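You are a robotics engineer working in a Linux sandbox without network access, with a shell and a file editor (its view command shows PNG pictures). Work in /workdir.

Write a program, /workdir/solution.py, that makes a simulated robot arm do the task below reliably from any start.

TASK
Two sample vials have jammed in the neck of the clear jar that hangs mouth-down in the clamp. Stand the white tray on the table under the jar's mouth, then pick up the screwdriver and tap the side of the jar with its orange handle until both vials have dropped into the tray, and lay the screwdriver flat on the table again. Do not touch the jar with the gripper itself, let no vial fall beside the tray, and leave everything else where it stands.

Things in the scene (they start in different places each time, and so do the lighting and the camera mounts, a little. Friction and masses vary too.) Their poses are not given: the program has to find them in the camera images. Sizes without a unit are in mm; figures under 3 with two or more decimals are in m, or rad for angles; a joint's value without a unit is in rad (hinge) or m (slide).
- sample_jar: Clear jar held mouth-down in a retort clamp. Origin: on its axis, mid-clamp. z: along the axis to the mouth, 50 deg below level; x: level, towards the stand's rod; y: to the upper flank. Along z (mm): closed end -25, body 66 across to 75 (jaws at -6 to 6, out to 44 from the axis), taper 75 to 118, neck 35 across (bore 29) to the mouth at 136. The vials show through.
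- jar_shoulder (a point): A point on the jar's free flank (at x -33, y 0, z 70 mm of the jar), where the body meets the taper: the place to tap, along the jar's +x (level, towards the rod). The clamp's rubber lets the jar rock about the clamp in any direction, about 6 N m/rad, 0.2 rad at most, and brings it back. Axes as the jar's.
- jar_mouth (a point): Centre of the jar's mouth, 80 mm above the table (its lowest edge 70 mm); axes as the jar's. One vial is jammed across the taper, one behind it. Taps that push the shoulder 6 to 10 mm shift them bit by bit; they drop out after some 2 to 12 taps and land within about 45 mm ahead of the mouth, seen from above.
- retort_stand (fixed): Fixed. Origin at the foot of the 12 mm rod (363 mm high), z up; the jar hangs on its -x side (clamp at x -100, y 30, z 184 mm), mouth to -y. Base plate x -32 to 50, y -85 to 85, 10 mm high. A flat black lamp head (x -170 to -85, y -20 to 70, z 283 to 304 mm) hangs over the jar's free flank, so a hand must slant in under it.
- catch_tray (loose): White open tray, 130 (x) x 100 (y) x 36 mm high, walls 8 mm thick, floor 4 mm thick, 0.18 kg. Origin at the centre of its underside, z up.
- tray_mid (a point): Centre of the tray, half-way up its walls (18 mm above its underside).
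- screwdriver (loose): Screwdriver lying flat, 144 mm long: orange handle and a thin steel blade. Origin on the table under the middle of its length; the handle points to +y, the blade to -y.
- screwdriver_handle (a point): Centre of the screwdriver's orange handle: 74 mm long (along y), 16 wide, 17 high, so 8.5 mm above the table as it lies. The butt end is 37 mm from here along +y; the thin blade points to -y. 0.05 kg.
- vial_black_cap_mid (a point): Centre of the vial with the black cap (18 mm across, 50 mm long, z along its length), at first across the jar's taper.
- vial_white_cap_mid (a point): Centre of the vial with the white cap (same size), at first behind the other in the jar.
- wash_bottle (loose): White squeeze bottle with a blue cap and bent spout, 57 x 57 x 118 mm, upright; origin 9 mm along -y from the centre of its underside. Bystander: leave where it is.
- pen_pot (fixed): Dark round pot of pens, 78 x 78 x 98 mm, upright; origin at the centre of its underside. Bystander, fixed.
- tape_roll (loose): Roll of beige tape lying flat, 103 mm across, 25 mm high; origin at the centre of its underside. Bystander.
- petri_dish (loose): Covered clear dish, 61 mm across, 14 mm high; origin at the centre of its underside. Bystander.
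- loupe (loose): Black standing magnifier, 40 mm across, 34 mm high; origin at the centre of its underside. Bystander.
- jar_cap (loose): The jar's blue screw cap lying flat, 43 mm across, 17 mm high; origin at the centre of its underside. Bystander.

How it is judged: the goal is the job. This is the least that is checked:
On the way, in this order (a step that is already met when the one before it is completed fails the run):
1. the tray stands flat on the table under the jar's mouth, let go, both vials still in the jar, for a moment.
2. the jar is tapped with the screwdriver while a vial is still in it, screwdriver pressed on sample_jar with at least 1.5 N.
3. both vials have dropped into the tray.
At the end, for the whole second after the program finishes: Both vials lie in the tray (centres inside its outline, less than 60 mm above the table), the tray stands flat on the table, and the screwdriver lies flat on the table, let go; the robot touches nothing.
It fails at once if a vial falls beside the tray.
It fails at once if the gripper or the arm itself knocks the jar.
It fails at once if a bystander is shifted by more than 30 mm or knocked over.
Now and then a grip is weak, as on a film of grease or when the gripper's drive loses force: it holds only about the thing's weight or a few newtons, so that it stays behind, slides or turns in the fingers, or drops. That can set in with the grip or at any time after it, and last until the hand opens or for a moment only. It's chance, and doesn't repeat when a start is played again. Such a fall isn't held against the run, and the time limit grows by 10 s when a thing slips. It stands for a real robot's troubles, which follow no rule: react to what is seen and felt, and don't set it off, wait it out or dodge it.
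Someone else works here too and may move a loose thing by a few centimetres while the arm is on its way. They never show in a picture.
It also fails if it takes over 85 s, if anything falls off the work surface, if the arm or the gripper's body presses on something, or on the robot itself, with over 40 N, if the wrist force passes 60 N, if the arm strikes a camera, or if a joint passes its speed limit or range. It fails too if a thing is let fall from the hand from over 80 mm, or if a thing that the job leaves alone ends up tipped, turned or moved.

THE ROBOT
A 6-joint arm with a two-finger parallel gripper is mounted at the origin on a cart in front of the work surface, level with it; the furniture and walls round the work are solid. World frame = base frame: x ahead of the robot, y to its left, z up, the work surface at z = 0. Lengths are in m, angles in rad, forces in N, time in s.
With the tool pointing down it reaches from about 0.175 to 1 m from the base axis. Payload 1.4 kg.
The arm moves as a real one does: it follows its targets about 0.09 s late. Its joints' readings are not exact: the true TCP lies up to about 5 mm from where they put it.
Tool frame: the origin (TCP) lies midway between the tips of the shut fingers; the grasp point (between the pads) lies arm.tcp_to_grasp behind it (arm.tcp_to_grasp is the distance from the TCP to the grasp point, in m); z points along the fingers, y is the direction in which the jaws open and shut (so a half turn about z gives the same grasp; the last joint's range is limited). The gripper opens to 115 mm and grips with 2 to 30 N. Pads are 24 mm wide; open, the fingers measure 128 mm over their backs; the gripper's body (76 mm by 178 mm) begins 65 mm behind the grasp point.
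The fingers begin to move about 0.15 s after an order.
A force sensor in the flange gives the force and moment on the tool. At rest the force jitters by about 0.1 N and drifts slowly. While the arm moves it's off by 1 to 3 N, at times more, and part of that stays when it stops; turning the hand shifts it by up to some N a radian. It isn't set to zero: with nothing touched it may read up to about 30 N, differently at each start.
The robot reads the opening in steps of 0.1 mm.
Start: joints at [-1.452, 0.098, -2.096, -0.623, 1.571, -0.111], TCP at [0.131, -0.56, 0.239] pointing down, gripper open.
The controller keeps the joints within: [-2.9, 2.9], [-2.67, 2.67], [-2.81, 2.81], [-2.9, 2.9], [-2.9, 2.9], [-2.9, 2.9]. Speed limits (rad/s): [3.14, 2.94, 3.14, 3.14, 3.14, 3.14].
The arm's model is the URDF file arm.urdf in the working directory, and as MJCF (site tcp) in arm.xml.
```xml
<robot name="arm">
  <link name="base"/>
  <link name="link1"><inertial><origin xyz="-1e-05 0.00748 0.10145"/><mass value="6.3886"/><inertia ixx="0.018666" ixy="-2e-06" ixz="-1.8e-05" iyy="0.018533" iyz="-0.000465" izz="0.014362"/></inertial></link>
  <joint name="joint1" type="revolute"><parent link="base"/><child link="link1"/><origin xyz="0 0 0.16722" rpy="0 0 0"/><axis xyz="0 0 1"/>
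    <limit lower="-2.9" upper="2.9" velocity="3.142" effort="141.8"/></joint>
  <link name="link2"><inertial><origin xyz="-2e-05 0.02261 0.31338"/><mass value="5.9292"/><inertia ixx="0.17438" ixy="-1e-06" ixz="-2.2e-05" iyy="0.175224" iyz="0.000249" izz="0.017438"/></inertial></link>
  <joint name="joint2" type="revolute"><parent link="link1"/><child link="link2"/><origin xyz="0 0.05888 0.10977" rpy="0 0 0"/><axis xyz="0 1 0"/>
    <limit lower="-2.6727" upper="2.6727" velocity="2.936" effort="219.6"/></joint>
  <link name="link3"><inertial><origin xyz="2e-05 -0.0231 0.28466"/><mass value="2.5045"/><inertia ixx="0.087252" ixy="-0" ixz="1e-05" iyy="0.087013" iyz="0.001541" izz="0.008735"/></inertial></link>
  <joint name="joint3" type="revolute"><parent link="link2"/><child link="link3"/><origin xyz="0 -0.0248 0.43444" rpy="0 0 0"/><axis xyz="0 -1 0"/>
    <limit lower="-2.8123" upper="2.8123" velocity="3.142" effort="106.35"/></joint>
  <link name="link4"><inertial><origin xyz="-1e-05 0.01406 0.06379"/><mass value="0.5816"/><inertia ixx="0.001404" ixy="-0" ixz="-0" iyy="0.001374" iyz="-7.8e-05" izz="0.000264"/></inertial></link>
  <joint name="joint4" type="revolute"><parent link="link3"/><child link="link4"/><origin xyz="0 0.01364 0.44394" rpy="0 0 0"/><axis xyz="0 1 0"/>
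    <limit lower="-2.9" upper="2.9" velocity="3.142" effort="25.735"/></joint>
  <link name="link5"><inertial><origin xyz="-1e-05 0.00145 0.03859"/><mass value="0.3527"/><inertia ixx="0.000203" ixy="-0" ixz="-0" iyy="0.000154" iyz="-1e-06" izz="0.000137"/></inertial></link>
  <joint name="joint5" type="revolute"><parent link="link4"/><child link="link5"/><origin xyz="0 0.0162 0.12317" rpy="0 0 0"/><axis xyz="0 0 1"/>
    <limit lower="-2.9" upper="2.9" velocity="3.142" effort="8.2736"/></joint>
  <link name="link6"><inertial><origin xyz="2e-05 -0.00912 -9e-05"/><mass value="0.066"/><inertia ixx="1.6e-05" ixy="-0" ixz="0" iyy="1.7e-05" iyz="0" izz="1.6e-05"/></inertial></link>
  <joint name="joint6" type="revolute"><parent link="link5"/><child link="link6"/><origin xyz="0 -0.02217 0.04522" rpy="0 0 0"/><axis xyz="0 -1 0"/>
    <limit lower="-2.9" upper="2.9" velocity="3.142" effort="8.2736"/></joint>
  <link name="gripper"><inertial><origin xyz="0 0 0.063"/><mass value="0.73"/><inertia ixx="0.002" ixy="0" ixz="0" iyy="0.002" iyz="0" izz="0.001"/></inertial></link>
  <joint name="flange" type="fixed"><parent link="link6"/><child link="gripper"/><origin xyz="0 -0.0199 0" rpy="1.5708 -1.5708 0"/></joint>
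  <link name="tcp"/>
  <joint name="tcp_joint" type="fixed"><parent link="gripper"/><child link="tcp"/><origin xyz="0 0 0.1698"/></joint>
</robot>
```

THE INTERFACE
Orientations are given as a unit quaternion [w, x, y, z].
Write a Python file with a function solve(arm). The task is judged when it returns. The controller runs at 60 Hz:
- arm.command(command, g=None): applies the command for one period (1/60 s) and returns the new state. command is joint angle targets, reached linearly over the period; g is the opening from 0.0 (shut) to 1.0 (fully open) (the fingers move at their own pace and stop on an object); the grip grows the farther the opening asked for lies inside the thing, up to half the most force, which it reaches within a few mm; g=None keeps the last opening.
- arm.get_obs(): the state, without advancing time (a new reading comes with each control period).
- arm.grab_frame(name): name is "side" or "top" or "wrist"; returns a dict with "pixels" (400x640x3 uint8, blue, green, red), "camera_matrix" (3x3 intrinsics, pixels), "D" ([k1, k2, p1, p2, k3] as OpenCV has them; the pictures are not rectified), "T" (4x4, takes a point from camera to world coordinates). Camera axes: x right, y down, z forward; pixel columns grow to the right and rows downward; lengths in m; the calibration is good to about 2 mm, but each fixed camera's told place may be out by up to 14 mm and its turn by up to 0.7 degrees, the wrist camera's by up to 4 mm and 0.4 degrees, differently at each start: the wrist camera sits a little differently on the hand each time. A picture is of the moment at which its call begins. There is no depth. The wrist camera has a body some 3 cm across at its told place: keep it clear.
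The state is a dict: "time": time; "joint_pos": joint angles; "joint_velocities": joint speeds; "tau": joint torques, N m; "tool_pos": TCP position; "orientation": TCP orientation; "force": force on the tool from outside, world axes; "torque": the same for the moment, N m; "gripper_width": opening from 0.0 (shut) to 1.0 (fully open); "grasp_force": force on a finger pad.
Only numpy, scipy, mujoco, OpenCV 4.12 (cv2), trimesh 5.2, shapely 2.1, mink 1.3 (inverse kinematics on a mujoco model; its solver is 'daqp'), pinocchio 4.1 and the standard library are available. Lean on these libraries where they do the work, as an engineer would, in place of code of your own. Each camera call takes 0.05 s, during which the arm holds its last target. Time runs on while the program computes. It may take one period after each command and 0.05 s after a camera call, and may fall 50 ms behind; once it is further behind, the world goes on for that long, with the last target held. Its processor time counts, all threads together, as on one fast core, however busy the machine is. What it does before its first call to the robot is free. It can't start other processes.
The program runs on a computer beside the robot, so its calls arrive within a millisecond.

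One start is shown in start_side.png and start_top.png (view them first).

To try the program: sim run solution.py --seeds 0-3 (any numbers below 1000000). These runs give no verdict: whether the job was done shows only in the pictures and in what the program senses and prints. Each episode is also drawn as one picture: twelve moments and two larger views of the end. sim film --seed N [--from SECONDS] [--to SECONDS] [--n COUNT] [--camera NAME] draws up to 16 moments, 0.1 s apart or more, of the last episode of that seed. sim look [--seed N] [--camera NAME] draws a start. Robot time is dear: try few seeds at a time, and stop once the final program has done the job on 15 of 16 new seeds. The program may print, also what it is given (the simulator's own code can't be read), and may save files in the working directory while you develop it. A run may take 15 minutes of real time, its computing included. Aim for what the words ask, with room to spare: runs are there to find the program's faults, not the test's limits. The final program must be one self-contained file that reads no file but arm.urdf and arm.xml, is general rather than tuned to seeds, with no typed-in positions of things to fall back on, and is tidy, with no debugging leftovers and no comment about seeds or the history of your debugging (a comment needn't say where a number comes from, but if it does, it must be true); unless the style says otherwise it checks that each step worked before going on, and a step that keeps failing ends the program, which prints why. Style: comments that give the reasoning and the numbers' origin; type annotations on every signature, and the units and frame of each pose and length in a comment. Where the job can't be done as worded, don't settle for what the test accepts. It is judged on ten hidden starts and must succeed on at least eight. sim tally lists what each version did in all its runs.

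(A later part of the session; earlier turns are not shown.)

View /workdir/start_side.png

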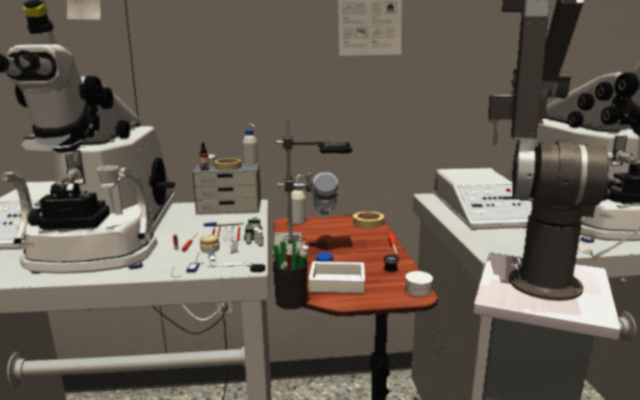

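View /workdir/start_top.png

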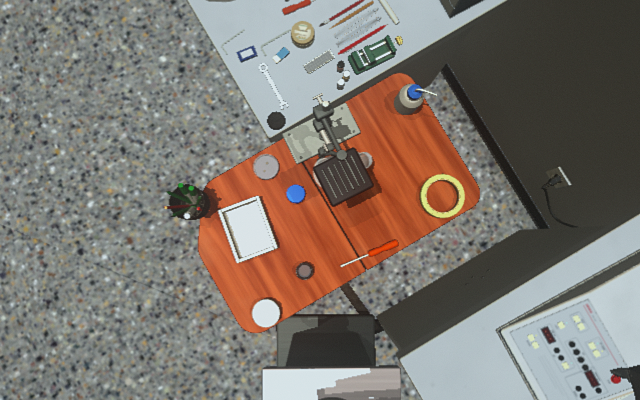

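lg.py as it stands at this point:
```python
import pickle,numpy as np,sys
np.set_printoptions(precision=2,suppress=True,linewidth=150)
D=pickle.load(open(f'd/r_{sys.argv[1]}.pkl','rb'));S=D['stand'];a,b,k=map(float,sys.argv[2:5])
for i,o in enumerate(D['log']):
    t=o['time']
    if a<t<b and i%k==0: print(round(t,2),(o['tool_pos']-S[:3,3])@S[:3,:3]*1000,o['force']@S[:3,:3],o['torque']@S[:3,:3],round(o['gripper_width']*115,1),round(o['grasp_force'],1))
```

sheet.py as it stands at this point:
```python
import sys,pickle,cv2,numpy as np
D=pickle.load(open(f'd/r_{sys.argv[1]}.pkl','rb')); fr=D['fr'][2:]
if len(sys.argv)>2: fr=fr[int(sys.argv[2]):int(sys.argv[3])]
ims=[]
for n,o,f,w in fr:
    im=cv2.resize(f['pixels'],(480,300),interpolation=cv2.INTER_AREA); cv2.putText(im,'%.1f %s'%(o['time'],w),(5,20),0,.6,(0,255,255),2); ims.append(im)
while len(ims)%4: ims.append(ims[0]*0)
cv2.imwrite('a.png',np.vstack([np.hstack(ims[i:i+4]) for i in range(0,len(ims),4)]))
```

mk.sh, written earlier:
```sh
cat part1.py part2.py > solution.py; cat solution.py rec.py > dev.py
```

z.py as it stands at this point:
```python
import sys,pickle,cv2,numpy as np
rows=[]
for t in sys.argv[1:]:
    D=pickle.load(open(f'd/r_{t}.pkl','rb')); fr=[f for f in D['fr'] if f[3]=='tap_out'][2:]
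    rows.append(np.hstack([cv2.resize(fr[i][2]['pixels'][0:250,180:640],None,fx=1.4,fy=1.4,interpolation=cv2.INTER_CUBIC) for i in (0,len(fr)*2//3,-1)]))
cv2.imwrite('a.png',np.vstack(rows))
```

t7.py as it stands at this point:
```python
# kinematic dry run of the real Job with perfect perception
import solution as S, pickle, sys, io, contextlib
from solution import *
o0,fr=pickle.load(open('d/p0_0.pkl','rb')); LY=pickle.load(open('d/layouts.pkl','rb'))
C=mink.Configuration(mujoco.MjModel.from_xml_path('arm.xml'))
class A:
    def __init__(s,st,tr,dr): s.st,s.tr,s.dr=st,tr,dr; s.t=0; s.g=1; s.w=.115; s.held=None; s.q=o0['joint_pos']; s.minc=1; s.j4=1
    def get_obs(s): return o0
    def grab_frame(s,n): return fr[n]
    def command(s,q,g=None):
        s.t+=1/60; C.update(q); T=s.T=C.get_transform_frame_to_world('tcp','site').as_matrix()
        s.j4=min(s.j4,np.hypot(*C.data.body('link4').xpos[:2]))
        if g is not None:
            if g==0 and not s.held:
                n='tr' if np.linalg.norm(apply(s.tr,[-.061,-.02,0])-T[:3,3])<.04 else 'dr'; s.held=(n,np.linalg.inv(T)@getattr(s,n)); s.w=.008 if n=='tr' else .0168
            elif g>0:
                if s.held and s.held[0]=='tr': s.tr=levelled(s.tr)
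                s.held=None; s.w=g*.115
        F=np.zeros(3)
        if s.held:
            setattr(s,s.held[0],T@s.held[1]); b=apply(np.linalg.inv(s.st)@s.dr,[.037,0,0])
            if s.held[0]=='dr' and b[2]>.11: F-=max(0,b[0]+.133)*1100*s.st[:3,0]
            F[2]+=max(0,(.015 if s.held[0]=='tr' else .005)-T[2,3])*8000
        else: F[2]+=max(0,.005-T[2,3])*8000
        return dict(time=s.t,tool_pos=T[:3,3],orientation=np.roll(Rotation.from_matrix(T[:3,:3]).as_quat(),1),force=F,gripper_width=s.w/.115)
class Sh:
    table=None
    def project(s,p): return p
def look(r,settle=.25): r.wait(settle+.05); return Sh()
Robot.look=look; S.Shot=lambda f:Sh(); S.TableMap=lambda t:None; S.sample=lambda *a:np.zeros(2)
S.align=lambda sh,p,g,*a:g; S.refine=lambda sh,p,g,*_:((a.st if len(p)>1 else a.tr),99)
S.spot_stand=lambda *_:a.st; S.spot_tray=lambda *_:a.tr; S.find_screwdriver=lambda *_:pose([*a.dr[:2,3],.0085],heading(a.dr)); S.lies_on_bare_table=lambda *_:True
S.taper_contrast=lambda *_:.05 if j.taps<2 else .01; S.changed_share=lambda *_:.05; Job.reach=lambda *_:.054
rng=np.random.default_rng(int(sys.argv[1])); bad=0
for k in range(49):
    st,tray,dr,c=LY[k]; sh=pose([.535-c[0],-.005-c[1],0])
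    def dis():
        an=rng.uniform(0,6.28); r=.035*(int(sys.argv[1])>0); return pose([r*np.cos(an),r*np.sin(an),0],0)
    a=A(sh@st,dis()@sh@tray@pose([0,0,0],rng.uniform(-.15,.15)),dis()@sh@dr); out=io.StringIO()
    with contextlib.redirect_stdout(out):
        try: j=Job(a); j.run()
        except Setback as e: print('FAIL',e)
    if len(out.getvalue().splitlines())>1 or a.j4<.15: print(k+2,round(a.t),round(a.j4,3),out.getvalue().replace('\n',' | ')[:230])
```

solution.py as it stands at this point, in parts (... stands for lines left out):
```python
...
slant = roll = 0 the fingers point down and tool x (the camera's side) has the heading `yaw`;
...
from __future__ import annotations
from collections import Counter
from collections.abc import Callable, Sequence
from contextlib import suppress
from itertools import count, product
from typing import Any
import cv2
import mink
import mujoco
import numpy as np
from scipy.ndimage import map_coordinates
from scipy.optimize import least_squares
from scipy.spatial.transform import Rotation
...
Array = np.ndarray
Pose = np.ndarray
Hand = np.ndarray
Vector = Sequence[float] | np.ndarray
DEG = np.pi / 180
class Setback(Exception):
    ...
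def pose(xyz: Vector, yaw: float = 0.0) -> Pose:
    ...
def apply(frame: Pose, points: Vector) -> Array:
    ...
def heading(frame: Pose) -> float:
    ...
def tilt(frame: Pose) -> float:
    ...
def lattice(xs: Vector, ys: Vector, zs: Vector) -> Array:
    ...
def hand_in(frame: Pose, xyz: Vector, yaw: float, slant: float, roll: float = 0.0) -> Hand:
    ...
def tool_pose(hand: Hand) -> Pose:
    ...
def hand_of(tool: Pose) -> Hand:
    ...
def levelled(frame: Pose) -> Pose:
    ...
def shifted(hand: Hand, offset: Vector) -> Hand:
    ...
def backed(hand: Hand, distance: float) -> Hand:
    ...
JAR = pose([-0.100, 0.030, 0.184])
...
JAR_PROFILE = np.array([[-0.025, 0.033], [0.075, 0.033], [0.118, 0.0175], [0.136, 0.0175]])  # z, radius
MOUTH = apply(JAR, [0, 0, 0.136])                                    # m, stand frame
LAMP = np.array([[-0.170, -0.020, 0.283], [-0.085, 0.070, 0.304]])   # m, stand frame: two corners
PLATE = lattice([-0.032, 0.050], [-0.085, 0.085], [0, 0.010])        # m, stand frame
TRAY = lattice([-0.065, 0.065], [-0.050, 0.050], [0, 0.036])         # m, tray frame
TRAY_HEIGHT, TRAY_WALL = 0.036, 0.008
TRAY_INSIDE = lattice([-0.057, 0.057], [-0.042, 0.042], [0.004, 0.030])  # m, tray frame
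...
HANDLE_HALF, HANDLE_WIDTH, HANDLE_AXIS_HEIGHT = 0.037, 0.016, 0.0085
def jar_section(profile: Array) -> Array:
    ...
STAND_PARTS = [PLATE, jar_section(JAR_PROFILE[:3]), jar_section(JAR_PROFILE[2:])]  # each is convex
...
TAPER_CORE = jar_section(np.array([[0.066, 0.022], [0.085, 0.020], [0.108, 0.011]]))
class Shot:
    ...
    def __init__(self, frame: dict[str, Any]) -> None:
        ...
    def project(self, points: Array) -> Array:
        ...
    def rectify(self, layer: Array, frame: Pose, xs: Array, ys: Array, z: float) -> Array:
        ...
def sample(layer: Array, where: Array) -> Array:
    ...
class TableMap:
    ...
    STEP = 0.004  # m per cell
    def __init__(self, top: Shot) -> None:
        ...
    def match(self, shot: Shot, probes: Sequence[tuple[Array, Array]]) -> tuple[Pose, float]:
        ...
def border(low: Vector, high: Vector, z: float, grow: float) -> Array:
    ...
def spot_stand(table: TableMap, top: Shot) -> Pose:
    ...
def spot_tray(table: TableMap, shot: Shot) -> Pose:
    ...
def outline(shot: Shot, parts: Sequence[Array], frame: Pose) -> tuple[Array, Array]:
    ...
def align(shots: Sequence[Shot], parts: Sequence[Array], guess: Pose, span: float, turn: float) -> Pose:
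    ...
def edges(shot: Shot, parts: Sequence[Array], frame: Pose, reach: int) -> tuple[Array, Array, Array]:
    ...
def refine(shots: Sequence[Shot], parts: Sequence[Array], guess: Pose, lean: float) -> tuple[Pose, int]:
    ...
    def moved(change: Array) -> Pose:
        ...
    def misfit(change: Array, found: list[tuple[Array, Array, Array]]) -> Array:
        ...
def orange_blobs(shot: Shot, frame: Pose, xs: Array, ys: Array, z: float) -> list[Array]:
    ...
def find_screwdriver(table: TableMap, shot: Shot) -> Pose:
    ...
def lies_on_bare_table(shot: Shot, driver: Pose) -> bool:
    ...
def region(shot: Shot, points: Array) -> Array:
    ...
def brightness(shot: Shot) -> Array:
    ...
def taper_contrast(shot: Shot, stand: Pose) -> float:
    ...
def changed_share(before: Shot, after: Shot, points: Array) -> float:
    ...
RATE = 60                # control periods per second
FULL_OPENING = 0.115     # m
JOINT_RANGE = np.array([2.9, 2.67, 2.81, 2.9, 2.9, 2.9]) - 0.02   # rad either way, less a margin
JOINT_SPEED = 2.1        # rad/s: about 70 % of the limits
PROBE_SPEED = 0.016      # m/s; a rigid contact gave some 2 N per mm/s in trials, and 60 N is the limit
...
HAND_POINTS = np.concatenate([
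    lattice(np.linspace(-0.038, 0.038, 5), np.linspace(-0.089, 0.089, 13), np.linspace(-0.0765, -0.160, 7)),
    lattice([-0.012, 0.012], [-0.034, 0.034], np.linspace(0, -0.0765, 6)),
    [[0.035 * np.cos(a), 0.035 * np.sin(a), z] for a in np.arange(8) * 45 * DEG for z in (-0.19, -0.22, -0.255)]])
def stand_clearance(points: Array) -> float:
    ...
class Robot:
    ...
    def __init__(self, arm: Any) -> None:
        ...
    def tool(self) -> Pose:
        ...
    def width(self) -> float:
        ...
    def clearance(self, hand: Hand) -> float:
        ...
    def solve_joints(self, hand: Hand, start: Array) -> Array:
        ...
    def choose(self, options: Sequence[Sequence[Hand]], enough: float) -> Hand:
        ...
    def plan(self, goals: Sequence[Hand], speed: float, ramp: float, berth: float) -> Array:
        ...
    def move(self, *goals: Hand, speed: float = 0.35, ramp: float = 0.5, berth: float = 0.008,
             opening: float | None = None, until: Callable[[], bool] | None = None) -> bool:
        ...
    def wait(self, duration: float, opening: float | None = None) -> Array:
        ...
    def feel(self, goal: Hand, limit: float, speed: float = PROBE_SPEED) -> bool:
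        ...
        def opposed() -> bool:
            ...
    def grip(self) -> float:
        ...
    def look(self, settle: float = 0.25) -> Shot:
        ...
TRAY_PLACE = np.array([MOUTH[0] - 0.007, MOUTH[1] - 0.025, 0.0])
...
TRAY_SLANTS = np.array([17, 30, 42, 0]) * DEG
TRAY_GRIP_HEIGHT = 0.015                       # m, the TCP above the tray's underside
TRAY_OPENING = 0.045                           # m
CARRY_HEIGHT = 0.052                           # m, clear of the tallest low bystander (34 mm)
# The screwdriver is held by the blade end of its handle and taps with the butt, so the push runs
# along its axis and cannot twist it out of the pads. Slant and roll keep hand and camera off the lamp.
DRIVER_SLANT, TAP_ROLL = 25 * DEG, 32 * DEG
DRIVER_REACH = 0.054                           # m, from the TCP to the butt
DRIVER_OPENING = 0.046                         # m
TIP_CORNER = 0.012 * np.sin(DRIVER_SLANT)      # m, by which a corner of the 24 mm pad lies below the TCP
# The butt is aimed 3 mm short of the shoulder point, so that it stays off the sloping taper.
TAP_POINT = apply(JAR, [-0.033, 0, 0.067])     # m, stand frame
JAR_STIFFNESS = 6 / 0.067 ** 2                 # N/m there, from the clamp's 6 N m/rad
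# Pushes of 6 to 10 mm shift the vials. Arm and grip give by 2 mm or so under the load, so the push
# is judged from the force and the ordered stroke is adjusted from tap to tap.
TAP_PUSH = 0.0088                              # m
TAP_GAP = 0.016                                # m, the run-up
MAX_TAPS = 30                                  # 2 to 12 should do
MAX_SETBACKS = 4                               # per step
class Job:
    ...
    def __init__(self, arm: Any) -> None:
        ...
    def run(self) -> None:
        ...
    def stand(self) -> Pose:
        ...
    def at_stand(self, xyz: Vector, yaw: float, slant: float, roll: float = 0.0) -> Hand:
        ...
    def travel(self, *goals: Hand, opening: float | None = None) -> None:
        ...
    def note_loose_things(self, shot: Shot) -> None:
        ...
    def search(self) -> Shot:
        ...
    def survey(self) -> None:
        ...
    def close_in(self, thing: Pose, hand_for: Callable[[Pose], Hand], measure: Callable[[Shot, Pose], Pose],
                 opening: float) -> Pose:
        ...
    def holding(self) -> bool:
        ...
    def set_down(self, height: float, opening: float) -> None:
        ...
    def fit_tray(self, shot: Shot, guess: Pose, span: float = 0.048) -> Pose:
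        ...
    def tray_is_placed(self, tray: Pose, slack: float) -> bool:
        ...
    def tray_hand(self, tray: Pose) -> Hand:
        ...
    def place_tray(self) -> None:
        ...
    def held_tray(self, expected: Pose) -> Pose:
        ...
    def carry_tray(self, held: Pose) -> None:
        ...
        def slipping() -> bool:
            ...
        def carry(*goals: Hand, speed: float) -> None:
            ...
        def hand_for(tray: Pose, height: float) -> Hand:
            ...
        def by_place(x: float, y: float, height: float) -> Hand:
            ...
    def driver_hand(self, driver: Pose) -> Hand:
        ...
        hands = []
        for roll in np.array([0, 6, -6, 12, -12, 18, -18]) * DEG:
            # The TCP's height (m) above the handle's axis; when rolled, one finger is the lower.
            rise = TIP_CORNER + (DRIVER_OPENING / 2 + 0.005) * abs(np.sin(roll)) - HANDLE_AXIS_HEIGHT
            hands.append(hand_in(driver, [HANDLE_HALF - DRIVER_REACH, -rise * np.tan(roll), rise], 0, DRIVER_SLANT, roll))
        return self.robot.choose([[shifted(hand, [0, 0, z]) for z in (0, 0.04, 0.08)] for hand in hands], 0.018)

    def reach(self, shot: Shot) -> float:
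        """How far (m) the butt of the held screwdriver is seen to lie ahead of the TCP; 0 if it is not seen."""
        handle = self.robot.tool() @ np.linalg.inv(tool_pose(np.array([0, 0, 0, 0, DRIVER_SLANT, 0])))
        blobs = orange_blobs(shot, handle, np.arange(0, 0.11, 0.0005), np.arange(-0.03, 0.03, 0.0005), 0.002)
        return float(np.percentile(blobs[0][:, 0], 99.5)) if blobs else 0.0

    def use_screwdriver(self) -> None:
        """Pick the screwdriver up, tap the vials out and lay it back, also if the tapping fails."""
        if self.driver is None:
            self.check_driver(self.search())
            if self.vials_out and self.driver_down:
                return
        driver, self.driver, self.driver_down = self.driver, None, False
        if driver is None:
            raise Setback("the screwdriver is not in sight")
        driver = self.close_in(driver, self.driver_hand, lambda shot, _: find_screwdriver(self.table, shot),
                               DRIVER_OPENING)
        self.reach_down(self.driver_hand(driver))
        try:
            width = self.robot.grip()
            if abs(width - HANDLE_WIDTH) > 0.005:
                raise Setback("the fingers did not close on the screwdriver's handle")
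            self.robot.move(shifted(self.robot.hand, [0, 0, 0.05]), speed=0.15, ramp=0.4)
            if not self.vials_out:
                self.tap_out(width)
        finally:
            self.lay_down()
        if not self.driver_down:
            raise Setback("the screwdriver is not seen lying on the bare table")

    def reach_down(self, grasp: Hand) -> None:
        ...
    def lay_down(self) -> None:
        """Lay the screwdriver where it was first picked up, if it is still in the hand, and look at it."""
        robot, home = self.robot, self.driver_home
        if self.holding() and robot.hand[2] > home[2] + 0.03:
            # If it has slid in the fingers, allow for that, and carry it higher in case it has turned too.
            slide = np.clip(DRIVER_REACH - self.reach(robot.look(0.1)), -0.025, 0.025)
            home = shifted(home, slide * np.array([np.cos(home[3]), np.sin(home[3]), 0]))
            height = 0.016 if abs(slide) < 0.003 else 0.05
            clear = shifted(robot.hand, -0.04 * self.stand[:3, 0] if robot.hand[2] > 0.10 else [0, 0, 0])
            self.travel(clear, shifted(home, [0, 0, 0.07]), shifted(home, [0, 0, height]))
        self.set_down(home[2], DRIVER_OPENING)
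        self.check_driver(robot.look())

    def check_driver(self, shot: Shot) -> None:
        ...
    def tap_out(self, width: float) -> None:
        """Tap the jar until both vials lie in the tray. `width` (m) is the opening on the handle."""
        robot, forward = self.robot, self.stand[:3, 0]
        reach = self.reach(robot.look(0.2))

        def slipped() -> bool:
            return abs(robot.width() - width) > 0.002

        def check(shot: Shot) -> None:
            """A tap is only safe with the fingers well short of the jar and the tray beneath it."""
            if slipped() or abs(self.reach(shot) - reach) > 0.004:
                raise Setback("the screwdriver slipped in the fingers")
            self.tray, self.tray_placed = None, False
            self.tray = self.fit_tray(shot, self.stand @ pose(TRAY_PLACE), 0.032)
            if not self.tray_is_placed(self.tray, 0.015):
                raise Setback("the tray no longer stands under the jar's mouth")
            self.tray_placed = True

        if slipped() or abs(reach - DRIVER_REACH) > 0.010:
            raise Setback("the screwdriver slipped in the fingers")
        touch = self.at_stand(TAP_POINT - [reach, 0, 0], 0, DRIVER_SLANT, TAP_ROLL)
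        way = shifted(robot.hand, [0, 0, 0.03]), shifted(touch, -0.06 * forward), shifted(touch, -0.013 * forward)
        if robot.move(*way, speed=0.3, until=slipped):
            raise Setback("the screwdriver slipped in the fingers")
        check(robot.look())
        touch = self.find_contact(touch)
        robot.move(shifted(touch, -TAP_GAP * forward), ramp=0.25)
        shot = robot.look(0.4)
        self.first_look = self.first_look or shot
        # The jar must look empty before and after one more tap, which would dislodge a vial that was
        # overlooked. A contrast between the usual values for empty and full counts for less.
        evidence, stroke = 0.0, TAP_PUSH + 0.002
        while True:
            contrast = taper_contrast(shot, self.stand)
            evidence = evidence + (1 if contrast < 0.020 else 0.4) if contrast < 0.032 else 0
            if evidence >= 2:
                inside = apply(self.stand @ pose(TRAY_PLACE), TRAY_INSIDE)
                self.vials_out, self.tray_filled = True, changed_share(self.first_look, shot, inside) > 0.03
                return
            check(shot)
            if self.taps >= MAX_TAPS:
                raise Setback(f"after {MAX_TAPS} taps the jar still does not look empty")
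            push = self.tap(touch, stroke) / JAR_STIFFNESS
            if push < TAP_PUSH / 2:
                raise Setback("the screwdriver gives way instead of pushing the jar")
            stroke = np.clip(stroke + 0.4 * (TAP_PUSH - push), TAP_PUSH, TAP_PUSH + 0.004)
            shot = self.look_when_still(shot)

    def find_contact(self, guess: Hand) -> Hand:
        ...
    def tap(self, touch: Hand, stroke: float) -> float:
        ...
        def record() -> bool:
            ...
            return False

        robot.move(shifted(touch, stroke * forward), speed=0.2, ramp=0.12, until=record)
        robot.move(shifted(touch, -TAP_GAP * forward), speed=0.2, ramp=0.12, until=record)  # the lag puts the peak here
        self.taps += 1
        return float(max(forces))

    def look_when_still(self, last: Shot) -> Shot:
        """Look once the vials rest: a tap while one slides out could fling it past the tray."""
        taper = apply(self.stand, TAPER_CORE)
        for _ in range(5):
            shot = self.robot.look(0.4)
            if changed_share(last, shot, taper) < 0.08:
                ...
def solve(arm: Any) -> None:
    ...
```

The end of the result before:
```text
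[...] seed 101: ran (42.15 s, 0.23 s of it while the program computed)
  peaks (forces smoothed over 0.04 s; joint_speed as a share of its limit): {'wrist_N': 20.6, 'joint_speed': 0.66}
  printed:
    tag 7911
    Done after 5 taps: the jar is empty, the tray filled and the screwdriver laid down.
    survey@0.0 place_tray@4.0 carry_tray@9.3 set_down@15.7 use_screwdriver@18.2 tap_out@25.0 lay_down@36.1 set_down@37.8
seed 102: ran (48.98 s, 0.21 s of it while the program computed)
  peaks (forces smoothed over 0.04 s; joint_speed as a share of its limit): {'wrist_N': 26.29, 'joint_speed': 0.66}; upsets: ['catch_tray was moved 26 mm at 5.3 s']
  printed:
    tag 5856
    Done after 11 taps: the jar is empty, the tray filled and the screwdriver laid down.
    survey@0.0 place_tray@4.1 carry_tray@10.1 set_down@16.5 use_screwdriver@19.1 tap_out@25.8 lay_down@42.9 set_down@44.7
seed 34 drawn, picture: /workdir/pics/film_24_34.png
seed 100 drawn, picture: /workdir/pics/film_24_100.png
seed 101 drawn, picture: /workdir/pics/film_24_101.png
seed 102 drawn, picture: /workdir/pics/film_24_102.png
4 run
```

```bash
cd /workdir; python lg.py 4508 23.4 26.5 5; python sheet.py 4508 14 38; cat > fin.py <<'E'
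import sys,pickle,cv2,numpy as np
ims=[]
for t in sys.argv[1:]:
    D=pickle.load(open(f'd/r_{t}.pkl','rb')); a=[f for f in D['fr'] if f[3]=='look_when_still'][-1][2]['pixels']; b=D['fr'][-1][2]['pixels']
    im=np.hstack([a[:280,200:],b[60:340,170:380]]); cv2.putText(im,t,(5,270),0,.7,(0,255,255),2); ims.append(im)
while len(ims)%3: ims.append(ims[0]*0)
cv2.imwrite('b.png',np.vstack([np.hstack(ims[i:i+3]) for i in range(0,len(ims),3)]))
E
python fin.py 4839 2044 54 4508 4856 7911 5856
```

View /workdir/a.png

View /workdir/b.png

```text
23.43 [-167.12 -129.7    16.32] [-5.13  7.18  6.63] [-0.06  0.15 -0.11] 45.0 0.0
23.52 [-167.2  -129.33   15.18] [-4.62  6.94  6.77] [-0.05  0.16 -0.1 ] 45.0 0.0
23.6 [-167.29 -129.14   14.67] [-4.71  6.95  6.87] [-0.05  0.15 -0.11] 45.0 0.0
23.68 [-167.25 -129.17   14.7 ] [-4.74  7.07  6.53] [-0.06  0.15 -0.1 ] 45.0 0.0
23.77 [-167.25 -129.18   14.7 ] [-4.68  7.16  6.56] [-0.06  0.16 -0.1 ] 37.4 0.0
23.85 [-167.25 -129.18   14.7 ] [-4.49  7.09  6.66] [-0.06  0.16 -0.1 ] 25.3 0.0
23.93 [-167.25 -129.18   14.7 ] [-4.34  7.    6.67] [-0.05  0.15 -0.1 ] 12.2 0.0
24.02 [-167.15 -129.18   14.75] [-4.88  6.84  6.44] [-0.1   0.1  -0.14] 7.9 15.0
24.1 [-167.15 -129.18   14.75] [-4.77  6.59  6.59] [-0.1   0.11 -0.13] 7.9 15.0
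24.18 [-167.15 -129.19   14.76] [-4.77  6.65  6.48] [-0.13  0.09 -0.15] 8.0 11.4
24.27 [-167.15 -129.19   14.75] [-4.59  6.72  6.3 ] [-0.11  0.07 -0.16] 8.0 10.0
24.35 [-167.1  -129.23   14.97] [-3.99  6.77  5.51] [-0.14  0.01 -0.2 ] 8.0 9.9
24.43 [-167.34 -129.03   16.2 ] [-4.32  7.13  5.35] [-0.1   0.07 -0.14] 8.0 9.9
24.57 [-167.2  -129.31   21.83] [-5.22  7.17  5.56] [-0.07  0.22 -0.05] 8.0 9.9
24.65 [-167.09 -129.41   25.  ] [-5.25  7.51  4.93] [-0.07  0.13 -0.07] 8.0 9.9
24.73 [-167.01 -129.49   28.03] [-5.48  7.29  4.74] [-0.08  0.18 -0.07] 7.9 9.9
24.82 [-166.86 -129.64   29.73] [-5.17  7.44  5.49] [-0.07  0.22 -0.05] 7.9 9.9
24.9 [-166.92 -129.58   29.82] [-4.93  7.44  5.13] [-0.09  0.17 -0.08] 7.9 9.9
24.98 [-166.94 -129.56   29.81] [-4.87  7.26  5.17] [-0.09  0.16 -0.07] 7.9 9.9
25.17 [-167.07 -129.42   29.39] [-4.99  7.16  5.33] [-0.11  0.2  -0.08] 7.9 9.9
25.25 [-167.08 -129.41   29.29] [-5.51  6.68  7.2 ] [-0.04  0.29 -0.04] 7.9 9.9
25.33 [-167.08 -129.41   29.27] [-5.19  6.73  6.88] [-0.07  0.27 -0.05] 7.9 9.9
25.42 [-167.08 -129.38   29.23] [-5.24  6.77  7.14] [-0.07  0.26 -0.06] 7.9 9.9
25.5 [-167.08 -129.35   29.16] [-5.38  6.64  7.01] [-0.08  0.22 -0.06] 7.9 9.9
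25.58 [-167.08 -129.31   29.08] [-5.09  6.96  7.39] [-0.06  0.19 -0.07] 7.9 9.9
25.67 [-167.09 -129.19   28.66] [-4.56  7.14  7.42] [-0.02  0.08 -0.1 ] 7.9 9.9
25.75 [-167.08 -129.19   27.52] [-4.75  6.87  7.3 ] [-0.03  0.09 -0.11] 7.9 9.9
25.83 [-167.09 -129.15   25.96] [-3.93  6.89  7.05] [-0.03 -0.07 -0.14] 7.9 9.9
25.92 [-167.17 -129.06   24.39] [-2.97  6.77  7.79] [-0.03 -0.14 -0.19] 8.0 9.9
26.0 [-167.18 -129.06   23.02] [-3.39  6.9   7.97] [-0.03 -0.09 -0.18] 8.0 9.9
26.08 [-167.18 -129.07   21.74] [-4.02  7.03  7.82] [-0.03 -0.05 -0.16] 8.0 9.9
26.17 [-167.18 -129.11   20.46] [-3.77  6.84  7.64] [-0.03 -0.06 -0.18] 8.0 9.9
26.25 [-167.18 -129.16   19.16] [-3.64  7.38  7.91] [-0.02 -0.02 -0.18] 8.0 9.9
26.33 [-167.18 -129.2    17.85] [-4.24  7.1   8.08] [-0.02 -0.01 -0.16] 8.0 9.9
26.42 [-167.18 -129.23   16.52] [-4.38  7.39  7.95] [-0.02  0.   -0.15] 8.0 9.9
```

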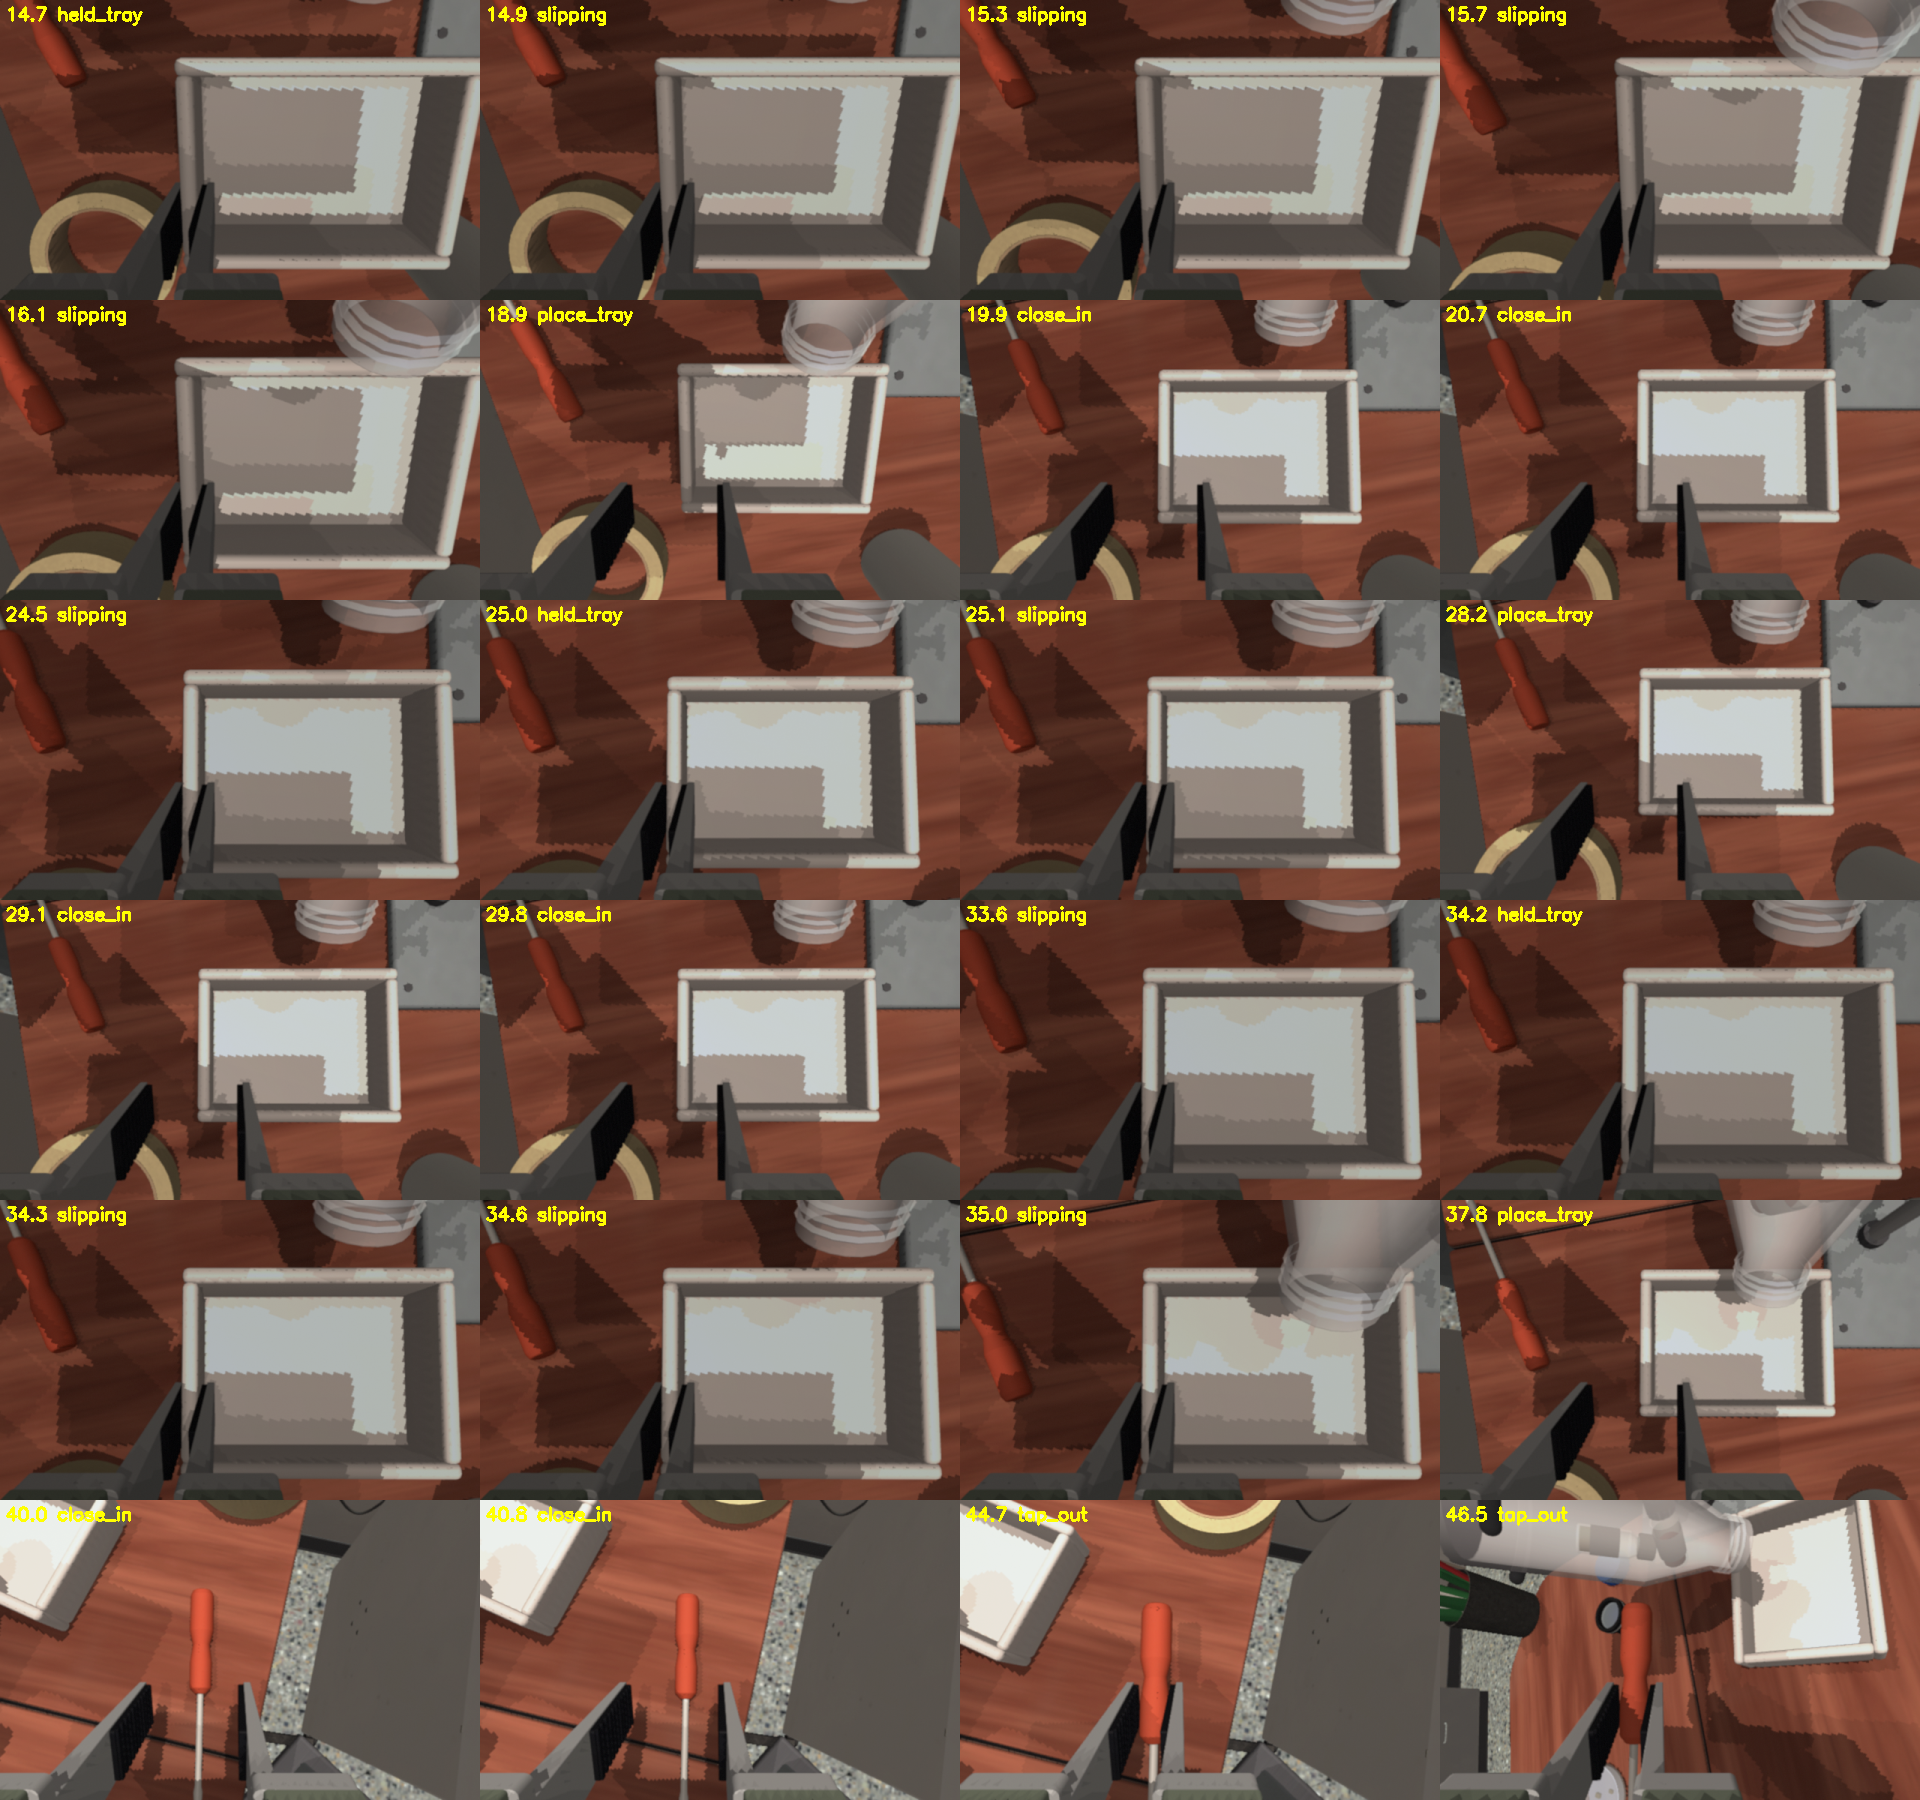

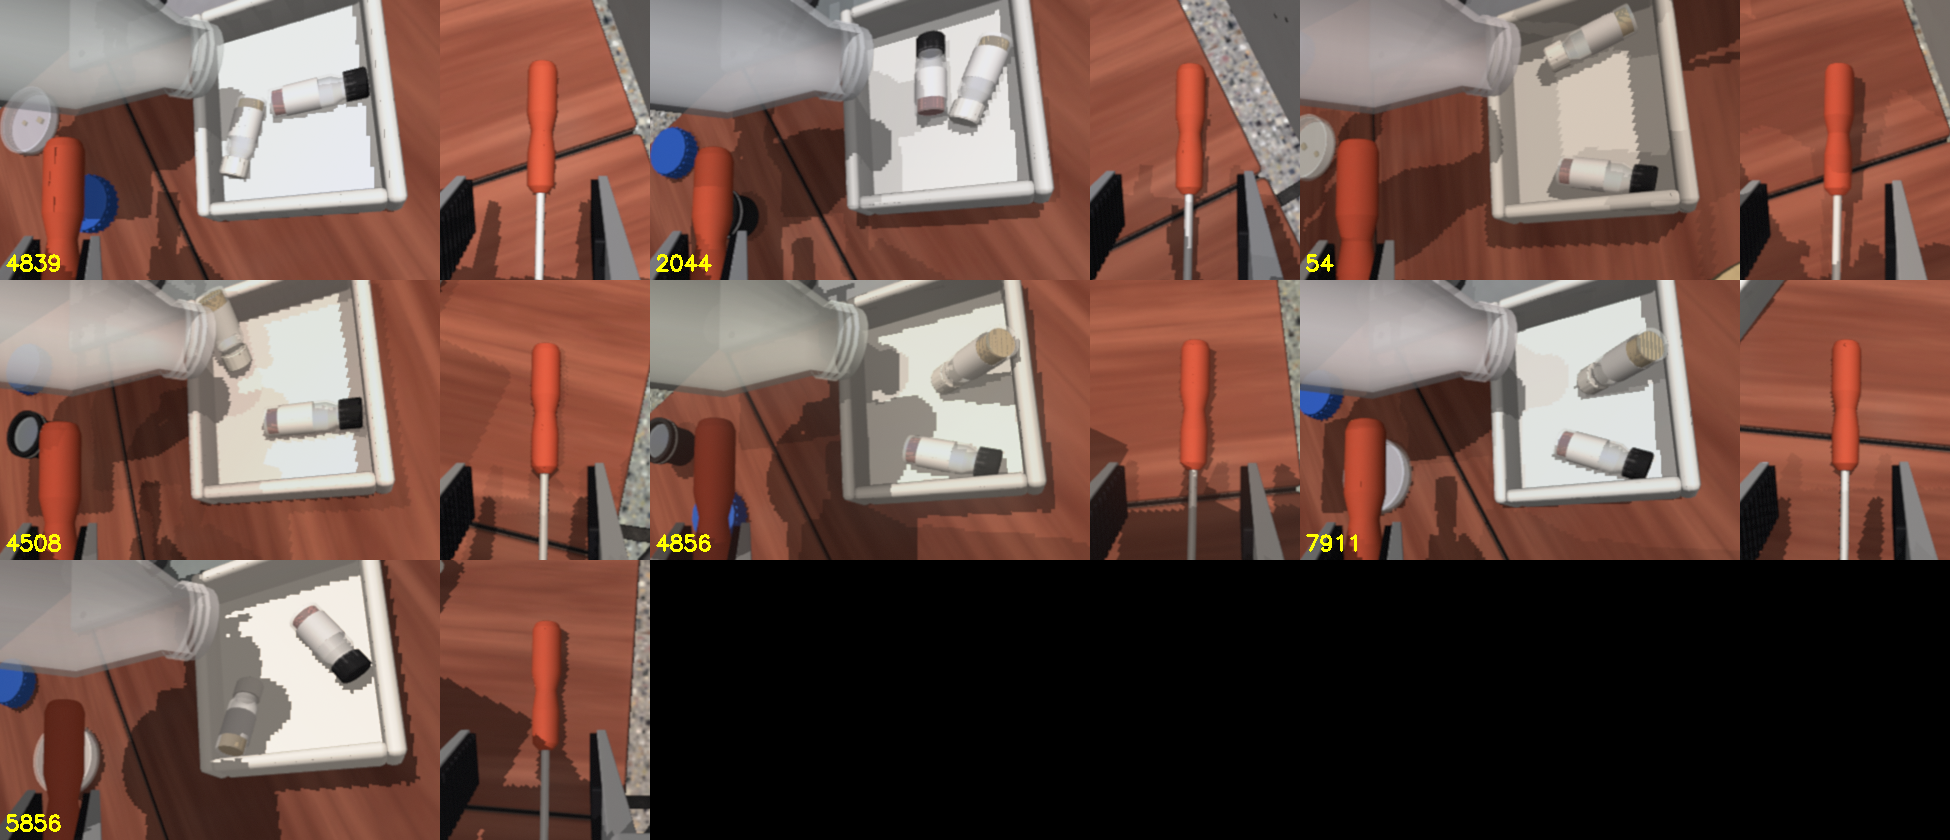

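```bash
cd /workdir; python - <<'E'
s=open('part2.py').read()
a=s.index("    def reach(self");b=s.index("    def use_screwdriver")
s=s[:a]+'''    def butt(self, shot: Shot) -> Array:
        """How far ahead of the TCP the held handle's butt appears, and how wide (m); zeros if it is not seen.

        Sliding changes the first. Turning between the pads takes the butt nearer to the camera or
        away from it, which changes the second.
        """
        handle = self.robot.tool() @ np.linalg.inv(tool_pose(np.array([0, 0, 0, 0, DRIVER_SLANT, 0])))
        cell = 0.0005
        blobs = orange_blobs(shot, handle, np.arange(0, 0.11, cell), np.arange(-0.03, 0.03, cell), 0.002)
        if not blobs:
            return np.zeros(2)
        reach = np.percentile(blobs[0][:, 0], 99.5)
        band = np.abs(blobs[0][:, 0] - (reach - 0.0122)) < 0.005  # 10 mm of the handle, behind its rounded end
        return np.array([reach, band.sum() * cell ** 2 / 0.010])

'''+s[b:]
s=s.replace("reach = self.reach(robot.look(0.2))","butt = self.butt(robot.look(0.2))")
s=s.replace("abs(self.reach(shot) - reach) > 0.004:","np.any(np.abs(self.butt(shot) - butt) > [0.004, 0.0012]):")
s=s.replace("abs(reach - DRIVER_REACH) > 0.010:","np.any(np.abs(butt - [DRIVER_REACH, HANDLE_WIDTH]) > [0.010, 0.002]):").replace("TAP_POINT - [reach, 0, 0]","TAP_POINT - [butt[0], 0, 0]")
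a=s.index("            # If it has slid in the fingers");b=s.index("        self.set_down(home[2]")
s=s[:a]+'''            slide, swell = [DRIVER_REACH, HANDLE_WIDTH] - self.butt(robot.look(0.1))
            home = shifted(home, np.clip(slide, -0.025, 0.025) * np.array([np.cos(home[3]), np.sin(home[3]), 0]))
            # If it has slipped, an end may hang up to 90 mm low, so it is felt down from higher up.
            high = shifted(home, [0, 0, min(robot.hand[2] - home[2], 0.09)])
            low = shifted(home, [0, 0, 0.016]) if abs(slide) < 0.004 and abs(swell) < 0.0015 else high
            clear = shifted(robot.hand, -0.04 * self.stand[:3, 0] if robot.hand[2] > 0.10 else [0, 0, 0])
            self.travel(clear, high, low)
'''+s[b:]
open('part2.py','w').write(s)
E
sed -i 's/Job.reach=lambda \*_:.054/Job.butt=lambda *_:np.array([.054,.016])/' t7.py
sh mk.sh; cat > t9.py <<'E'
from solution import *
import pickle,glob
np.set_printoptions(precision=2,suppress=True,linewidth=170)
j=Job.__new__(Job); j.robot=Robot.__new__(Robot)
for fn in glob.glob('d/r_*'):
    D=pickle.load(open(fn,'rb')); v=[]
    for n,o,f,w in D['fr']:
        if w in('tap_out','look_when_still'): j.robot.state=o; v.append(j.butt(Shot(f))*1000)
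    if v: print(fn,v[0],np.min(v,0),np.max(v,0))
E
python t9.py;  python t7.py 3 | grep -v '^[^|]*not yet[^|]*| Done'
```

```text
d/r_6443.pkl [53.5 17. ] [52.5 16.4] [53.5 17. ]
d/r_5856.pkl [53.5 16.5] [52.68 16.  ] [53.5 16.5]
d/r_4508.pkl [54.  16.6] [52.  16.6] [54.  17.7]
d/r_2581.pkl [54.   17.25] [53.5 17. ] [54.   17.25]
d/r_54.pkl [54.5 17.5] [53.5  17.32] [54.5  17.77]
d/r_4602.pkl [54.   16.95] [52.5  16.95] [54.   17.68]
d/r_7911.pkl [54.   17.05] [53.5 16.5] [54.   17.07]
d/r_2044.pkl [50.  16.5] [49.5  16.23] [50.  16.5]
d/r_4839.pkl [54.5  17.15] [54.   17.15] [54.5 17.5]
d/r_4856.pkl [54.   16.93] [53.   16.48] [54.   16.93]
d/r_a785.pkl [54.5 17. ] [53.   16.25] [54.5 17. ]
d/r_785.pkl [54.5 17. ] [53.   16.25] [54.5 17. ]
d/r_5031.pkl [54.   17.05] [52.5 16.5] [54.   17.05]
d/r_a2581.pkl [54.   17.25] [53.5 17. ] [54.   17.25]
```

```bash
cd /workdir; python - <<'E'
s=open('part2.py').read()
s=s.replace("> [0.004, 0.0012])","> BUTT_SLACK)").replace("np.abs(butt - [DRIVER_REACH, HANDLE_WIDTH]) > [0.010, 0.002]","np.abs(butt - BUTT_LOOK) > 1.6 * BUTT_SLACK")
s=s.replace("slide, swell = [DRIVER_REACH, HANDLE_WIDTH] - self.butt(robot.look(0.1))","error = BUTT_LOOK - self.butt(robot.look(0.1))").replace("np.clip(slide, -0.025","np.clip(error[0], -0.025").replace("if abs(slide) < 0.004 and abs(swell) < 0.0015 else","if np.all(np.abs(error) < BUTT_SLACK) else")
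s=s.replace("DRIVER_OPENING = ","BUTT_LOOK = np.array([DRIVER_REACH, 0.017])    # m, what `Job.butt` measured on sound grips in trials\nBUTT_SLACK = np.array([0.005, 0.0018])         # m, changes beyond these are a slip\nDRIVER_OPENING = ",1)
s=s.replace("TAP_PUSH + 0.004)","TAP_PUSH + 0.007)")
open('part2.py','w').write(s)
E
sh mk.sh; cat > inj.py <<'E'


# test harness only: open the fingers briefly to imitate a drop
_cmd=_Rec.command
def _inj(s,q,g=None):
    if g is not None: s.g=g
    o=s.log[-1] if s.log else None
    if o is not None and not hasattr(s,'t0') and s.ev and TRIG(s.ev[-1],o): s.t0=o['time']; print('inject',round(s.t0,1),o['tool_pos'])
    if hasattr(s,'t0'):
        if o['time']<s.t0+DUR: g=OPEN
        elif g is None: g=s.g
    return _cmd(s,q,g)
_Rec.command=_inj
E
(cat dev.py inj.py; echo "TRIG=lambda e,o:e[0]=='carry_tray' and o['tool_pos'][2]>.06 and o['tool_pos'][1]<-.03; DUR=.15; OPEN=.2") > devA.py
(cat dev.py inj.py; echo "TRIG=lambda e,o:e[0]=='tap_out' and o['tool_pos'][2]>.066; DUR=.15; OPEN=.25") > devB.py
sim run devA.py --seeds 103-104; sim run devB.py --seeds 105
```

```text
seed 103: ran (62.43 s, 0.23 s of it while the program computed)
  peaks (forces smoothed over 0.04 s; joint_speed as a share of its limit): {'wrist_N': 18.86, 'joint_speed': 0.67}; upsets: ['catch_tray was moved 18 mm at 5.1 s']
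  printed:
    tag 635
    inject 13.1 [ 0.3974 -0.0304  0.0676]
    Setback at 17 s: the tray slipped in the fingers.
    Done after 10 taps: the jar is empty, the tray filled and the screwdriver laid down.
    survey@0.0 place_tray@4.1 carry_tray@9.9 set_down@15.2 place_tray@16.6 search@16.6 carry_tray@23.7 set_down@29.6 use_screwdriver@32.1 tap_out@39.1 lay_down@56.0 set_down@58.2
seed 104: ran (60.48 s, 0.16 s of it while the program computed)
  peaks (forces smoothed over 0.04 s; joint_speed as a share of its limit): {'wrist_N': 26.11, 'joint_speed': 0.66}
  printed:
    tag 9343
    inject 12.5 [ 0.4418 -0.0449  0.0677]
    Setback at 15 s: the tray slipped in the fingers.
    Done after 11 taps: the jar is empty, the tray filled and the screwdriver laid down.
    survey@0.0 place_tray@4.0 carry_tray@9.3 set_down@14.0 place_tray@15.3 search@15.3 carry_tray@22.7 set_down@27.8 use_screwdriver@30.4 tap_out@37.1 lay_down@54.4 set_down@56.2
seed 103 drawn, picture: /workdir/pics/film_26_103.png
seed 104 drawn, picture: /workdir/pics/film_26_104.png
2 run
seed 105: ran (56.76 s, 0.14 s of it while the program computed)
  peaks (forces smoothed over 0.04 s; joint_speed as a share of its limit): {'wrist_N': 23.1, 'joint_speed': 0.66}; upsets: ['catch_tray was moved 29 mm at 5.0 s']
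  printed:
    tag 1778
    inject 26.2 [ 0.4345 -0.0894  0.0678]
    Setback at 29 s: the screwdriver slipped in the fingers.
    Done after 10 taps: the jar is empty, the tray filled and the screwdriver laid down.
    survey@0.0 place_tray@4.2 carry_tray@9.6 set_down@16.2 use_screwdriver@18.7 tap_out@25.6 lay_down@26.4 set_down@27.5 use_screwdriver@28.9 tap_out@34.4 lay_down@50.6 set_down@52.5
seed 105 drawn, picture: /workdir/pics/film_27_105.png
1 run
```

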